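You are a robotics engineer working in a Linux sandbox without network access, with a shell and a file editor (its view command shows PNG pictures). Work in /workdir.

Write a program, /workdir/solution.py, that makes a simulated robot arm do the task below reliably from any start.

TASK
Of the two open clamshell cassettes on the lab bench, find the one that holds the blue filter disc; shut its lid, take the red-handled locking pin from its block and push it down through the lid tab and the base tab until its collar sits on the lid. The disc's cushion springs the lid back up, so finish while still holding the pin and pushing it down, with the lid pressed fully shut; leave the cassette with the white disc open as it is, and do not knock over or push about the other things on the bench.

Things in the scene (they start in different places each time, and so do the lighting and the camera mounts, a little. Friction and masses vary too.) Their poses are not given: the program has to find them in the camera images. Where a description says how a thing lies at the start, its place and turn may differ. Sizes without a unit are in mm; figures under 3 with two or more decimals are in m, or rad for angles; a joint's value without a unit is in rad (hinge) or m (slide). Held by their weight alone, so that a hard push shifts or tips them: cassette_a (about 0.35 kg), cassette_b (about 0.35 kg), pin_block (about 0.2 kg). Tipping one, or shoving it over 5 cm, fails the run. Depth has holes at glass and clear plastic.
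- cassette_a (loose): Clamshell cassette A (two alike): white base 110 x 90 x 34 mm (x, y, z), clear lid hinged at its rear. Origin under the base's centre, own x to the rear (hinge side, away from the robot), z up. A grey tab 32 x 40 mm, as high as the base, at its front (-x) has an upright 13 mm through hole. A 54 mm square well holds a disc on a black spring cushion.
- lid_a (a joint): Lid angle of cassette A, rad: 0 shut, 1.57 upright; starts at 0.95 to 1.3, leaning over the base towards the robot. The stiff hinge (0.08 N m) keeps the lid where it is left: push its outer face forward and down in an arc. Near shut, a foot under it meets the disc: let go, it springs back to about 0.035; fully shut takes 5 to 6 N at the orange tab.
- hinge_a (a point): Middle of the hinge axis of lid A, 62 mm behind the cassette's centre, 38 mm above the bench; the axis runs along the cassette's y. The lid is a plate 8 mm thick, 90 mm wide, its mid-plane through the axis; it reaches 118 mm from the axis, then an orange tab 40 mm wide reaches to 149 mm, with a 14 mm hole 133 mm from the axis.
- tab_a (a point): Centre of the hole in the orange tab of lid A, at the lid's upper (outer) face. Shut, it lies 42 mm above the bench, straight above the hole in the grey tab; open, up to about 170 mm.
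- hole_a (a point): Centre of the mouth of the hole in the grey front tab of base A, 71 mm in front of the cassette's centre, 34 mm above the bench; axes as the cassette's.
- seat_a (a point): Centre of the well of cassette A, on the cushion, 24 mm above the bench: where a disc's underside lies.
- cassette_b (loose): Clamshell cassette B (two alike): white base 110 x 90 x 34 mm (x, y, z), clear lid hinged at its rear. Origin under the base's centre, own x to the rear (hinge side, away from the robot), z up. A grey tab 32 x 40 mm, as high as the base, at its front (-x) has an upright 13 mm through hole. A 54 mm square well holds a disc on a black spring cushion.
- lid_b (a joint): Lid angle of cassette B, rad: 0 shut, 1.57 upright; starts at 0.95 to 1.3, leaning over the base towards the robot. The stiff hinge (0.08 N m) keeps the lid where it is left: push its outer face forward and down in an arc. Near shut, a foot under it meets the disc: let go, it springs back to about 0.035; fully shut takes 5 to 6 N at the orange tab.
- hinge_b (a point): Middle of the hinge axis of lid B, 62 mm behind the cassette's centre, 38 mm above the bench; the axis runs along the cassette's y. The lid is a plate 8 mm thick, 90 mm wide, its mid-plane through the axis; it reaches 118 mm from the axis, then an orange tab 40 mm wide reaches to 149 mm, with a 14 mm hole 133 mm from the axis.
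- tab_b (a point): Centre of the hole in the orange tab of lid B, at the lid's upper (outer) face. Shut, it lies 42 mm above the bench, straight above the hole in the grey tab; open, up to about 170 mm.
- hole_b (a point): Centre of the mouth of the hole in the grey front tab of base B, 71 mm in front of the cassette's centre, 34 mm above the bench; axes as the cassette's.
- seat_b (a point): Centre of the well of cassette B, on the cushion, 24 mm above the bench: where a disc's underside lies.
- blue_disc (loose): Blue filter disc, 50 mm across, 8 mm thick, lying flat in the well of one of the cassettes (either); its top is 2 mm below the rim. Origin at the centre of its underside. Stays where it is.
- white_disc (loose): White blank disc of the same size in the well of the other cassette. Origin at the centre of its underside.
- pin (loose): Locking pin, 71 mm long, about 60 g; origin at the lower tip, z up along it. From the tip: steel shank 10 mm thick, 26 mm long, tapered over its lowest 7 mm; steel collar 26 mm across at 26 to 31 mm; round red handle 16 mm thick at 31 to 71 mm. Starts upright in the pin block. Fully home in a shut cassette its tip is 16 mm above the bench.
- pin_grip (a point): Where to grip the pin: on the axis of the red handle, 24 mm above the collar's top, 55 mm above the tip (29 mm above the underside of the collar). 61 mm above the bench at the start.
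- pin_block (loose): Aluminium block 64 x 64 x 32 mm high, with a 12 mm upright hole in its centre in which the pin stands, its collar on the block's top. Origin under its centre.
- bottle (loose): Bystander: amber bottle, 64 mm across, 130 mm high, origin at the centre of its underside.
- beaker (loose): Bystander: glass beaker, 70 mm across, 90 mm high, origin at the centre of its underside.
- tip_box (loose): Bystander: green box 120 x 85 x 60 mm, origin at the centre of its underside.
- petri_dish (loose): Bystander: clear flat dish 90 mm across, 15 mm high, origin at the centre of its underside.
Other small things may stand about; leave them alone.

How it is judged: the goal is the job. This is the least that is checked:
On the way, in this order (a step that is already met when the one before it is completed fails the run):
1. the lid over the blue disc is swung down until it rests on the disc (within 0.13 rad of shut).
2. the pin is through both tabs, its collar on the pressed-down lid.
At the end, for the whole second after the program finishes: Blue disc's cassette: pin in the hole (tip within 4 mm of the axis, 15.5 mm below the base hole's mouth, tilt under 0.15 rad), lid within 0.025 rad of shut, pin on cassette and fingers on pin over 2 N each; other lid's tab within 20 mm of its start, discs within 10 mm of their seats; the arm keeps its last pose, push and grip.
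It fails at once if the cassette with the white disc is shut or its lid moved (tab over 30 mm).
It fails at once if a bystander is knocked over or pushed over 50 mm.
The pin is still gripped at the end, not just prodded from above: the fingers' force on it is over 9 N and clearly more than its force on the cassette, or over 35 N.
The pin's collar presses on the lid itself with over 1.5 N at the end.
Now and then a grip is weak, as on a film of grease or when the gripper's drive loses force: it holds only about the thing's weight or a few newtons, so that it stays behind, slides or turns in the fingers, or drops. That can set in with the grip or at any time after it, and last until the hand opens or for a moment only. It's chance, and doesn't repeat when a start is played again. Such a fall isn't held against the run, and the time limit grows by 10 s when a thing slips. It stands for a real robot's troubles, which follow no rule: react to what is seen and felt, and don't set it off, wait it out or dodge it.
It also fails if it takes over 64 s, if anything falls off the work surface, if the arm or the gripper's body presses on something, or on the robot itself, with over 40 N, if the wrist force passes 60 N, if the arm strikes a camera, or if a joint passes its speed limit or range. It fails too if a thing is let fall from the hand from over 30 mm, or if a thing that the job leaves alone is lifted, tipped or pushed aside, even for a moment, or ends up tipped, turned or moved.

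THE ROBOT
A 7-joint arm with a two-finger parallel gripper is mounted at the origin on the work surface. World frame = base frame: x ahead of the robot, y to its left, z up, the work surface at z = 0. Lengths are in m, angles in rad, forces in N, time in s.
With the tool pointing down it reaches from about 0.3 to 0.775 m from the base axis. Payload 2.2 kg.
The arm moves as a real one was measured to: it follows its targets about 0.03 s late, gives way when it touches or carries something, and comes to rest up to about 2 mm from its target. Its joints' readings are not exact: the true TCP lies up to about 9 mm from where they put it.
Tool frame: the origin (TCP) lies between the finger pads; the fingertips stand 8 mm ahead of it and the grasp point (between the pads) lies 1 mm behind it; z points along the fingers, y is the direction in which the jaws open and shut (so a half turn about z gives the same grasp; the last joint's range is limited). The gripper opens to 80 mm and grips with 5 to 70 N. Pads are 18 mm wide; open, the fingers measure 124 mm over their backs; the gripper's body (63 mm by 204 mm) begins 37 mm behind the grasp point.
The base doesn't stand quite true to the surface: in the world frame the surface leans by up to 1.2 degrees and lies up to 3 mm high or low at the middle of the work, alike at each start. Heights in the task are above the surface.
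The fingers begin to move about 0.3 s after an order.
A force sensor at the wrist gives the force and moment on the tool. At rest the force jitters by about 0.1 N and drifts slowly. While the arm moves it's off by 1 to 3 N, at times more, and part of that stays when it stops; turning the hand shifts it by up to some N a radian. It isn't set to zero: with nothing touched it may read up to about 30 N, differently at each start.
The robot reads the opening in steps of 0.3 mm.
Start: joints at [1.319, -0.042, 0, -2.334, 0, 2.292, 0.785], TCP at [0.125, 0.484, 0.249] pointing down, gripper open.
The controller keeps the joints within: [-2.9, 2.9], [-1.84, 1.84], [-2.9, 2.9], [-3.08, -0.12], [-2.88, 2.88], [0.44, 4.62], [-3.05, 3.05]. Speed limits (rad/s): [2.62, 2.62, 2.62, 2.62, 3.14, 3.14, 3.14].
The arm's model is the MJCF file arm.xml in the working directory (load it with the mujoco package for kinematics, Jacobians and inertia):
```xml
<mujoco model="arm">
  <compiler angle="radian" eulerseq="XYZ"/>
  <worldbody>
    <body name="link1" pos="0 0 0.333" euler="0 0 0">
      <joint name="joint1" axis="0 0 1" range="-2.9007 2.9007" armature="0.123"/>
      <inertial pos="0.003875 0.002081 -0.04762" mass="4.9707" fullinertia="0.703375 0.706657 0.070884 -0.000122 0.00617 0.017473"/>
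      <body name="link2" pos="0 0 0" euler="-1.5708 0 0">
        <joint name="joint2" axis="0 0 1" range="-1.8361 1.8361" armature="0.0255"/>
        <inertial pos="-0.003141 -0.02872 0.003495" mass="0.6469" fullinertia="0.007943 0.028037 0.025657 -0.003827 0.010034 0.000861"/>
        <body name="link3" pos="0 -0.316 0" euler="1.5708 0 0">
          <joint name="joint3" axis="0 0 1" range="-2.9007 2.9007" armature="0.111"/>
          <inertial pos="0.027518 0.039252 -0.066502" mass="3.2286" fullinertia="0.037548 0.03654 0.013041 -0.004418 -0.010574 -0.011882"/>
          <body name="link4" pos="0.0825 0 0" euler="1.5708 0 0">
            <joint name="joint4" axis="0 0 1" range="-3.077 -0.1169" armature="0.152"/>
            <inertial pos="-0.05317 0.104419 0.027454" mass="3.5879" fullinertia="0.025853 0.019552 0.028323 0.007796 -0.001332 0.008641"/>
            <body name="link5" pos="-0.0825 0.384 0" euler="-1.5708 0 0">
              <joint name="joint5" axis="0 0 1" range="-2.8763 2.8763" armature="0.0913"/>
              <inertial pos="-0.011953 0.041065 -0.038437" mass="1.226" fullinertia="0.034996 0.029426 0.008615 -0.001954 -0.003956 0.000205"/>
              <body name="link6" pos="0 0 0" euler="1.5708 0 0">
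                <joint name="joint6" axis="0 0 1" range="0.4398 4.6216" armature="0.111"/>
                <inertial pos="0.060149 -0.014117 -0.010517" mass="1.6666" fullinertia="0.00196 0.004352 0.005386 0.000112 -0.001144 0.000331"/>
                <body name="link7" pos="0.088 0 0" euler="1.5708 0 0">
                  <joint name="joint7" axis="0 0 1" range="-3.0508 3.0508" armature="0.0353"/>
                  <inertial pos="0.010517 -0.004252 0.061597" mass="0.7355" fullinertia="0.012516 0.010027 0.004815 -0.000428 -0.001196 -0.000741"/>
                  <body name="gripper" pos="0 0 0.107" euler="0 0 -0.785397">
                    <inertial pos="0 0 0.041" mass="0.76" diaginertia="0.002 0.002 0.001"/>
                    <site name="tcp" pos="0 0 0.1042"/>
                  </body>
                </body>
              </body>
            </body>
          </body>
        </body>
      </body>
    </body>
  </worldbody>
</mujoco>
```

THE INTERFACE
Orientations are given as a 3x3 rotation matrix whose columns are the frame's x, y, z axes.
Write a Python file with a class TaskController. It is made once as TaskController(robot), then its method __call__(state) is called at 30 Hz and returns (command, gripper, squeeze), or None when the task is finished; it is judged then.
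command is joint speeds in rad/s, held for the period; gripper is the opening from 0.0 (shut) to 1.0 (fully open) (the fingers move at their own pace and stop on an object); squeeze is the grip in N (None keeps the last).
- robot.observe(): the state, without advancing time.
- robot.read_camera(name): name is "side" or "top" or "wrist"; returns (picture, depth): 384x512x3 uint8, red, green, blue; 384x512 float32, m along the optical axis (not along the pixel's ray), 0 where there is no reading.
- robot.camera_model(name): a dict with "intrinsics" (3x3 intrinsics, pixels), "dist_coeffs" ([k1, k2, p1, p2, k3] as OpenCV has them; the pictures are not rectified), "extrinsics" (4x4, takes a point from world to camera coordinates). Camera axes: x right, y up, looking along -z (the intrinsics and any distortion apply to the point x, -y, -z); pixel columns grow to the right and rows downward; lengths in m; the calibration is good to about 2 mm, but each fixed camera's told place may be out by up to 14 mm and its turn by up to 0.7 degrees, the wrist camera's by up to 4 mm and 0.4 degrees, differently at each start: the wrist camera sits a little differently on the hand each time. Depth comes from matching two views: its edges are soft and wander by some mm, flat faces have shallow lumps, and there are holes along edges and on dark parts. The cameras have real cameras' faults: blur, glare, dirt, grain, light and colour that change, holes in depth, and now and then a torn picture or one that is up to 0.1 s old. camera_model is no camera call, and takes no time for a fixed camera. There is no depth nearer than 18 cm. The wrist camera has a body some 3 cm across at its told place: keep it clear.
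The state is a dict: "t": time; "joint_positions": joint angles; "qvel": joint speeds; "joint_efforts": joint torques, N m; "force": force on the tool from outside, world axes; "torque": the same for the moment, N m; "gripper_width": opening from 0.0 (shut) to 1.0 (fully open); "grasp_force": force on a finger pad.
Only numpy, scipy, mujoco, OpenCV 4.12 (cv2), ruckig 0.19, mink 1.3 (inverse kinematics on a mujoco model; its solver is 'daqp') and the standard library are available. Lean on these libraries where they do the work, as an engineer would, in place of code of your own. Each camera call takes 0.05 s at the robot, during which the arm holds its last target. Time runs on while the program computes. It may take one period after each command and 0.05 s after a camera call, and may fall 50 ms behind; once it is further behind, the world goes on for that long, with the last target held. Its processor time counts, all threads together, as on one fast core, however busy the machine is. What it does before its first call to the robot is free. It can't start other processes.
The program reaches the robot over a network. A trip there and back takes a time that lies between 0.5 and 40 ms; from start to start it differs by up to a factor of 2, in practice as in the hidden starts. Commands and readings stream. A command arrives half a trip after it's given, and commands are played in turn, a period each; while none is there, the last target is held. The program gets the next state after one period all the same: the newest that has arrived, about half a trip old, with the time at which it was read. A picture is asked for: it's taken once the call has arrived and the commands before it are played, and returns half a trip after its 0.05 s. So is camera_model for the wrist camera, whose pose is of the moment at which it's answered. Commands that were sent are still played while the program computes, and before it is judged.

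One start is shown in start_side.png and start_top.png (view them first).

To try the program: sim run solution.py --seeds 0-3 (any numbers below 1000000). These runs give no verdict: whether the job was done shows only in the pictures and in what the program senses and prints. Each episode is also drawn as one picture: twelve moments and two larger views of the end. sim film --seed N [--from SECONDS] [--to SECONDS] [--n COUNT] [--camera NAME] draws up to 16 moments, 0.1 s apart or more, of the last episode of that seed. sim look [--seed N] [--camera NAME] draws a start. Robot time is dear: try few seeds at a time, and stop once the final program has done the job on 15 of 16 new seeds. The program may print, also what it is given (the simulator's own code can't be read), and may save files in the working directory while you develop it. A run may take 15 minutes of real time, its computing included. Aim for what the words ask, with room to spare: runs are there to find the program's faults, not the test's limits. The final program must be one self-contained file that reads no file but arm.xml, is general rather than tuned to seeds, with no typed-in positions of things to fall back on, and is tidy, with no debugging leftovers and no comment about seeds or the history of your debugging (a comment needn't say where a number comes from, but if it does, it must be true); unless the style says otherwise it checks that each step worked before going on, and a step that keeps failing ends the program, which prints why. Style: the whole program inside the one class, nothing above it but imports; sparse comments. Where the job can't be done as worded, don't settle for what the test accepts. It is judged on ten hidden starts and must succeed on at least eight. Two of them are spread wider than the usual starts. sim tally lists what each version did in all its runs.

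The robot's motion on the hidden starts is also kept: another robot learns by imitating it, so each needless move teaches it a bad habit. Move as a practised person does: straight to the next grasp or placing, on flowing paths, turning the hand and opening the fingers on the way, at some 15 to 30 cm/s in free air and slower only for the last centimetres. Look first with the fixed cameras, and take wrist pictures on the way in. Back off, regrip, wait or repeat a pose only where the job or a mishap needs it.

```bash
cd /workdir; ls -la; sim --help; nproc; python -V
```

View /workdir/start_side.png

View /workdir/start_top.png

```text
total 460
drwxr-xr-x  3 agent agent   4096 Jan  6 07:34 .
drwxr-xr-x 23 root  root    4096 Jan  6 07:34 ..
-rw-r--r--  1 agent agent   2539 Jan  1  1970 arm.xml
drwxr-xr-x  2 agent agent   4096 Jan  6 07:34 pics
-rw-r--r--  1 agent agent 262963 Jan  1  1970 start_side.png
-rw-r--r--  1 agent agent 187120 Jan  1  1970 start_top.png
usage: sim [-h] {run,look,film,tally} ...

positional arguments:
  {run,look,film,tally}

options:
  -h, --help            show this help message and exit
4
Python 3.13.15
```

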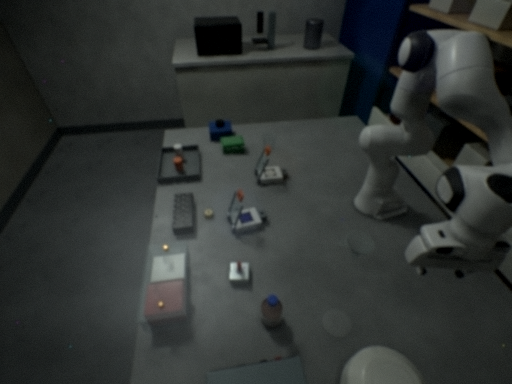

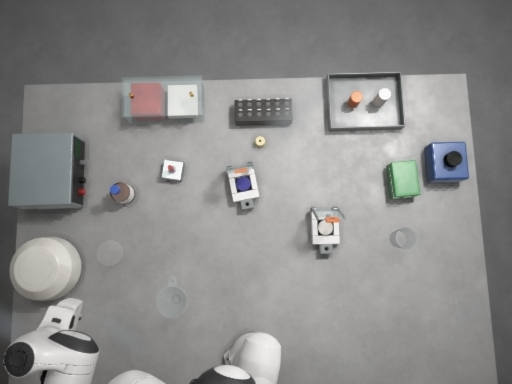

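```bash
cd /workdir; for c in run look film tally; do sim $c --help; done; ls pics; sim tally; pip list 2>/dev/null | head -40
```

```text
usage: sim run [-h] [--seeds SEEDS] [--film] program

positional arguments:
  program

options:
  -h, --help     show this help message and exit
  --seeds SEEDS
  --film
usage: sim look [-h] [--seed SEED] [--camera CAMERA]

options:
  -h, --help       show this help message and exit
  --seed SEED
  --camera CAMERA
usage: sim film [-h] [--seed SEED] [--from START] [--to STOP] [--n N]
                [--camera CAMERA]

options:
  -h, --help       show this help message and exit
  --seed SEED
  --from START
  --to STOP
  --n N
  --camera CAMERA
usage: sim tally [-h] [program]

positional arguments:
  program

options:
  -h, --help  show this help message and exit
no runs yet
```

```bash
cd /workdir; mkdir -p data; cat > grab.py <<'E'
import numpy as np, pickle, time, os
class TaskController:
    def __init__(s, robot):
        s.r=robot
    def __call__(s, st):
        d={'st':st}
        for c in ['top','side','wrist','top']:
            im,de=s.r.read_camera(c); m=s.r.camera_model(c)
            d[c+('2' if c in d else '')]=(im,de,m)
        n=len([f for f in os.listdir('data') if f.startswith('g')])
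        pickle.dump(d,open('data/g%d_%d.pkl'%(n,os.getpid()),'wb'))
        print(n,os.getpid(),st, s.r.observe()['t'])
        return None
E
time sim run grab.py --seeds 0-7; ls data pics
```

```text
seed 0: ran (1.5 s)
  peaks (forces smoothed over 0.04 s; joint_speed as a share of its limit): {'wrist_N': 0.05, 'joint_speed': 0.0}
  printed:
    1 929 {'t': 0.0, 'joint_positions': array([ 1.31889020e+00, -4.27941711e-02,  1.18652308e-04, -2.33619024e+00,
           -4.40245834e-06,  2.29223111e+00,  7.85418405e-01]), 'qvel': array([-1.41212322e-03, -1.14823395e-03, -1.19233018e-03, -1.47685779e-04,
            9.73666698e-04,  2.48045670e-03,  6.58285490e-06]), 'joint_efforts': array([ -0.19156949, -27.18746406,  -0.23366447,  21.43656673,
             0.47650922,   2.50010518,  -0.0688802 ]), 'force': array([  7.90536811,  15.19882651, -25.45833395]), 'torque': array([ 0.37860104, -0.48511079, -0.17517522]), 'grasp_force': 0.0, 'gripper_width': 1.0008819875776398} 0.2
seed 1: ran (1.51 s)
  peaks (forces smoothed over 0.04 s; joint_speed as a share of its limit): {'wrist_N': 0.05, 'joint_speed': 0.0}
  printed:
    3 931 {'t': 0.0, 'joint_positions': array([ 1.31890192e+00, -4.27834326e-02,  1.02311296e-04, -2.33620190e+00,
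           -1.09242545e-06,  2.29226210e+00,  7.85395245e-01]), 'qvel': array([-0.00120872, -0.00063167,  0.00146142,  0.00105562,  0.00114827,
            0.00142465,  0.00040508]), 'joint_efforts': array([ -0.19090727, -27.18253657,  -0.23129564,  21.44243236,
             0.48089858,   2.50199769,  -0.06895735]), 'force': array([  2.26465791, -14.48612738,  -6.56468511]), 'torque': array([-0.16027555,  0.0319917 , -0.15297467]), 'grasp_force': 0.0, 'gripper_width': 1.0008819875776398} 0.2083
seed 2: ran (1.51 s)
  peaks (forces smoothed over 0.04 s; joint_speed as a share of its limit): {'wrist_N': 0.05, 'joint_speed': 0.0}
  printed:
    0 932 {'t': 0.0, 'joint_positions': array([ 1.31891769e+00, -4.27830316e-02,  1.09847480e-04, -2.33619133e+00,
           -1.38407194e-05,  2.29227150e+00,  7.85403054e-01]), 'qvel': array([ 8.45894405e-04, -7.67014101e-05,  7.93191650e-04, -1.16172708e-03,
            9.76559127e-04,  7.14928742e-04, -2.48820797e-05]), 'joint_efforts': array([ -0.19165838, -27.18705945,  -0.23866018,  21.43651298,
             0.47785916,   2.5004396 ,  -0.07421007]), 'force': array([ -0.59102184,  -5.52287657, -21.8467606 ]), 'torque': array([ 0.16268866,  0.3174451 , -0.08681452]), 'grasp_force': 0.0, 'gripper_width': 1.0008819875776398} 0.2083
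seed 3: ran (1.5 s)
  peaks (forces smoothed over 0.04 s; joint_speed as a share of its limit): {'wrist_N': 0.05, 'joint_speed': 0.0}
  printed:
    2 933 {'t': 0.0, 'joint_positions': array([ 1.31890632e+00, -4.27851399e-02,  9.81441702e-05, -2.33619266e+00,
            1.46780060e-05,  2.29225593e+00,  7.85406749e-01]), 'qvel': array([ 0.00011984,  0.00019782, -0.00031487, -0.00083787,  0.00030267,
           -0.00047748, -0.00020627]), 'joint_efforts': array([ -0.18665568, -27.18495524,  -0.23608758,  21.43201293,
             0.47773106,   2.50329965,  -0.06792896]), 'force': array([ 7.17290976, -0.01683914,  0.69330252]), 'torque': array([ 0.00120137, -0.09889966, -0.06237147]), 'grasp_force': 0.0, 'gripper_width': 1.0008819875776398} 0.2
seed 4: ran (1.5 s)
  peaks (forces smoothed over 0.04 s; joint_speed as a share of its limit): {'wrist_N': 0.05, 'joint_speed': 0.0}
  printed:
    6 1747 {'t': 0.0, 'joint_positions': array([ 1.31890468e+00, -4.27829393e-02,  1.06538675e-04, -2.33618326e+00,
            1.35182744e-06,  2.29225513e+00,  7.85381321e-01]), 'qvel': array([-4.23340407e-04, -1.18985061e-03, -6.78943885e-04,  1.80358440e-04,
            8.36143745e-04,  9.02184887e-05, -2.09878187e-04]), 'joint_efforts': array([ -0.18989006, -27.1910473 ,  -0.23788825,  21.43741662,
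             0.47548948,   2.50692656,  -0.07540376]), 'force': array([-17.86536847,  -1.5051417 ,  -5.39772984]), 'torque': array([ 0.02505272,  0.55771722, -0.17530182]), 'grasp_force': 0.0, 'gripper_width': 1.0008819875776398} 0.2
seed 5: ran (1.51 s)
  peaks (forces smoothed over 0.04 s; joint_speed as a share of its limit): {'wrist_N': 0.05, 'joint_speed': 0.0}
  printed:
    4 1750 {'t': 0.0, 'joint_positions': array([ 1.31890721e+00, -4.27953638e-02,  1.03491887e-04, -2.33621053e+00,
            3.57774172e-06,  2.29224040e+00,  7.85377772e-01]), 'qvel': array([-0.00070342, -0.00180515,  0.0003826 , -0.00016937,  0.00091578,
           -0.00138545, -0.00101633]), 'joint_efforts': array([ -0.18783481, -27.1922441 ,  -0.23337212,  21.42974483,
             0.4746003 ,   2.49921587,  -0.06686936]), 'force': array([  3.47994619, -17.87757134,  -3.4949044 ]), 'torque': array([-1.05373544, -0.34398806,  0.7345912 ]), 'grasp_force': 0.0, 'gripper_width': 1.0008819875776398} 0.2083
seed 6: ran (1.51 s)
  peaks (forces smoothed over 0.04 s; joint_speed as a share of its limit): {'wrist_N': 0.05, 'joint_speed': 0.0}
  printed:
    5 1753 {'t': 0.0, 'joint_positions': array([ 1.31888915e+00, -4.27972884e-02,  1.03068660e-04, -2.33619769e+00,
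           -1.77347862e-05,  2.29226948e+00,  7.85398046e-01]), 'qvel': array([ 7.05160005e-05, -1.29873959e-03, -4.84242569e-04,  2.83243016e-04,
            5.85776832e-04,  5.23797718e-06, -7.81537819e-05]), 'joint_efforts': array([ -0.1857113 , -27.18279191,  -0.23345418,  21.43745067,
             0.47242296,   2.50296537,  -0.07239764]), 'force': array([-7.93570979, 20.22434681,  2.25172666]), 'torque': array([0.54788746, 0.19075175, 0.21901282]), 'grasp_force': 0.0, 'gripper_width': 1.0008819875776398} 0.2083
seed 7: ran (1.5 s)
  peaks (forces smoothed over 0.04 s; joint_speed as a share of its limit): {'wrist_N': 0.05, 'joint_speed': 0.0}
  printed:
    7 1756 {'t': 0.0, 'joint_positions': array([ 1.31889344e+00, -4.27825397e-02,  1.00572028e-04, -2.33621503e+00,
            1.44628562e-06,  2.29224420e+00,  7.85397430e-01]), 'qvel': array([ 4.17850461e-05, -4.50078041e-04,  1.10108389e-03, -9.44844751e-04,
            8.15237117e-04,  9.13012822e-04, -7.30754144e-04]), 'joint_efforts': array([ -0.18145875, -27.19047621,  -0.24164937,  21.44201055,
             0.47512718,   2.49480762,  -0.06851804]), 'force': array([  4.25014571, -14.20413787,   1.57340437]), 'torque': array([-0.31269813, -0.08213864,  0.04696677]), 'grasp_force': 0.0, 'gripper_width': 1.0008819875776398} 0.2
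8 run
data:
g0_932.pkl
g1_929.pkl
g2_933.pkl
g3_931.pkl
g4_1750.pkl
g5_1753.pkl
g6_1747.pkl
g7_1756.pkl

pics:

real	0m11.334s
user	0m0.037s
sys	0m0.001s
```

```bash
cd /workdir/data; mv g1_* s0.pkl; mv g3_* s1.pkl; mv g0_* s2.pkl; mv g2_* s3.pkl; mv g6_* s4.pkl; mv g4_* s5.pkl; mv g5_* s6.pkl; mv g7_* s7.pkl; cd ..
cat > v.py <<'E'
import pickle,numpy as np,cv2,mujoco
np.set_printoptions(precision=4,suppress=True)
D=[pickle.load(open(f'data/s{i}.pkl','rb')) for i in range(8)]
for c in ['top','side','wrist']:
    for d in D[:2]:
        m=d[c][2]; print(c,m['intrinsics'],m['dist_coeffs'],np.linalg.inv(m['extrinsics']),sep='\n')
    cv2.imwrite(f'pics/{c}.png',np.vstack([np.hstack([d[c][0][...,::-1] for d in D[i:i+4]]) for i in (0,4)]))
m=mujoco.MjModel.from_xml_path('arm.xml');dd=mujoco.MjData(m)
for d in D:
    dd.qpos[:]=d['st']['joint_positions'];mujoco.mj_kinematics(m,dd)
    T=np.eye(4);T[:3,:3]=dd.site_xmat[0].reshape(3,3);T[:3,3]=dd.site_xpos[0]
    print(np.linalg.inv(T)@np.linalg.inv(d['wrist'][2]['extrinsics']))
print(T)
E
python v.py
```

View /workdir/pics/top.png

View /workdir/pics/side.png

View /workdir/pics/wrist.png

```text
top
[[430.072   0.    255.5  ]
 [  0.    430.072 191.5  ]
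 [  0.      0.      1.   ]]
[0. 0. 0. 0. 0.]
[[-0.013   0.9914 -0.1301  0.3503]
 [-0.9998 -0.0149 -0.0137 -0.0657]
 [-0.0155  0.1299  0.9914  1.4634]
 [ 0.      0.      0.      1.    ]]
top
[[430.072   0.    255.5  ]
 [  0.    430.072 191.5  ]
 [  0.      0.      1.   ]]
[0. 0. 0. 0. 0.]
[[-0.0198  0.9902 -0.1383  0.323 ]
 [-0.9995 -0.0231 -0.0227 -0.0523]
 [-0.0257  0.1378  0.9901  1.4784]
 [ 0.      0.      0.      1.    ]]
side
[[280.064   0.    254.54 ]
 [  0.    280.064 192.076]
 [  0.      0.      1.   ]]
[0. 0. 0. 0. 0.]
[[-0.9883 -0.0825  0.1283  0.6691]
 [ 0.1499 -0.6801  0.7176  0.7744]
 [ 0.028   0.7285  0.6845  0.8941]
 [ 0.      0.      0.      1.    ]]
side
[[280.064   0.    254.54 ]
 [  0.    280.064 192.076]
 [  0.      0.      1.   ]]
[0. 0. 0. 0. 0.]
[[-0.9824 -0.1332  0.1307  0.669 ]
 [ 0.1865 -0.674   0.7148  0.7877]
 [-0.0072  0.7267  0.687   0.9097]
 [ 0.      0.      0.      1.    ]]
wrist
[[311.936   0.    254.86 ]
 [  0.    311.504 191.34 ]
 [  0.      0.      1.   ]]
[-0.0542  0.0625  0.0002  0.0003 -0.0209]
[[ 0.9684  0.2376  0.076   0.1193]
 [-0.2494  0.9218  0.2968  0.553 ]
 [ 0.0005 -0.3064  0.9519  0.3326]
 [ 0.      0.      0.      1.    ]]
wrist
[[311.936   0.    254.86 ]
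 [  0.    311.504 191.34 ]
 [  0.      0.      1.   ]]
[-0.0542  0.0625  0.0002  0.0003 -0.0209]
[[ 0.9684  0.2376  0.076   0.1193]
 [-0.2494  0.9218  0.2968  0.553 ]
 [ 0.0005 -0.3064  0.9519  0.3326]
 [ 0.      0.      0.      1.    ]]
[[-0.0003  0.9523  0.3053  0.0659]
 [ 1.      0.0004 -0.0004 -0.0222]
 [-0.0005  0.3053 -0.9523 -0.0838]
 [ 0.      0.      0.      1.    ]]
[[-0.0003  0.9523  0.3053  0.0659]
 [ 1.      0.0004 -0.0004 -0.0222]
 [-0.0005  0.3053 -0.9523 -0.0838]
 [ 0.      0.      0.      1.    ]]
[[-0.0003  0.9522  0.3053  0.0659]
 [ 1.      0.0004 -0.0004 -0.0222]
 [-0.0005  0.3053 -0.9522 -0.0838]
 [ 0.      0.      0.      1.    ]]
[[-0.0003  0.9523  0.3053  0.0659]
 [ 1.      0.0004 -0.0004 -0.0222]
 [-0.0005  0.3053 -0.9523 -0.0838]
 [ 0.      0.      0.      1.    ]]
[[-0.0003  0.9522  0.3053  0.0659]
 [ 1.      0.0004 -0.0004 -0.0222]
 [-0.0005  0.3053 -0.9522 -0.0838]
 [ 0.      0.      0.      1.    ]]
[[-0.0003  0.9523  0.3053  0.0659]
 [ 1.      0.0004 -0.0004 -0.0222]
 [-0.0005  0.3053 -0.9523 -0.0838]
 [ 0.      0.      0.      1.    ]]
[[-0.0003  0.9522  0.3053  0.0659]
 [ 1.      0.0004 -0.0004 -0.0222]
 [-0.0005  0.3053 -0.9522 -0.0838]
 [ 0.      0.      0.      1.    ]]
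[[-0.0003  0.9523  0.3053  0.0659]
 [ 1.      0.0004 -0.0004 -0.0222]
 [-0.0005  0.3053 -0.9523 -0.0838]
 [ 0.      0.      0.      1.    ]]
[[ 0.2492  0.9685 -0.0003  0.1244]
 [ 0.9685 -0.2492 -0.0011  0.4835]
 [-0.0012 -0.     -1.      0.2489]
 [ 0.      0.      0.      1.    ]]
```

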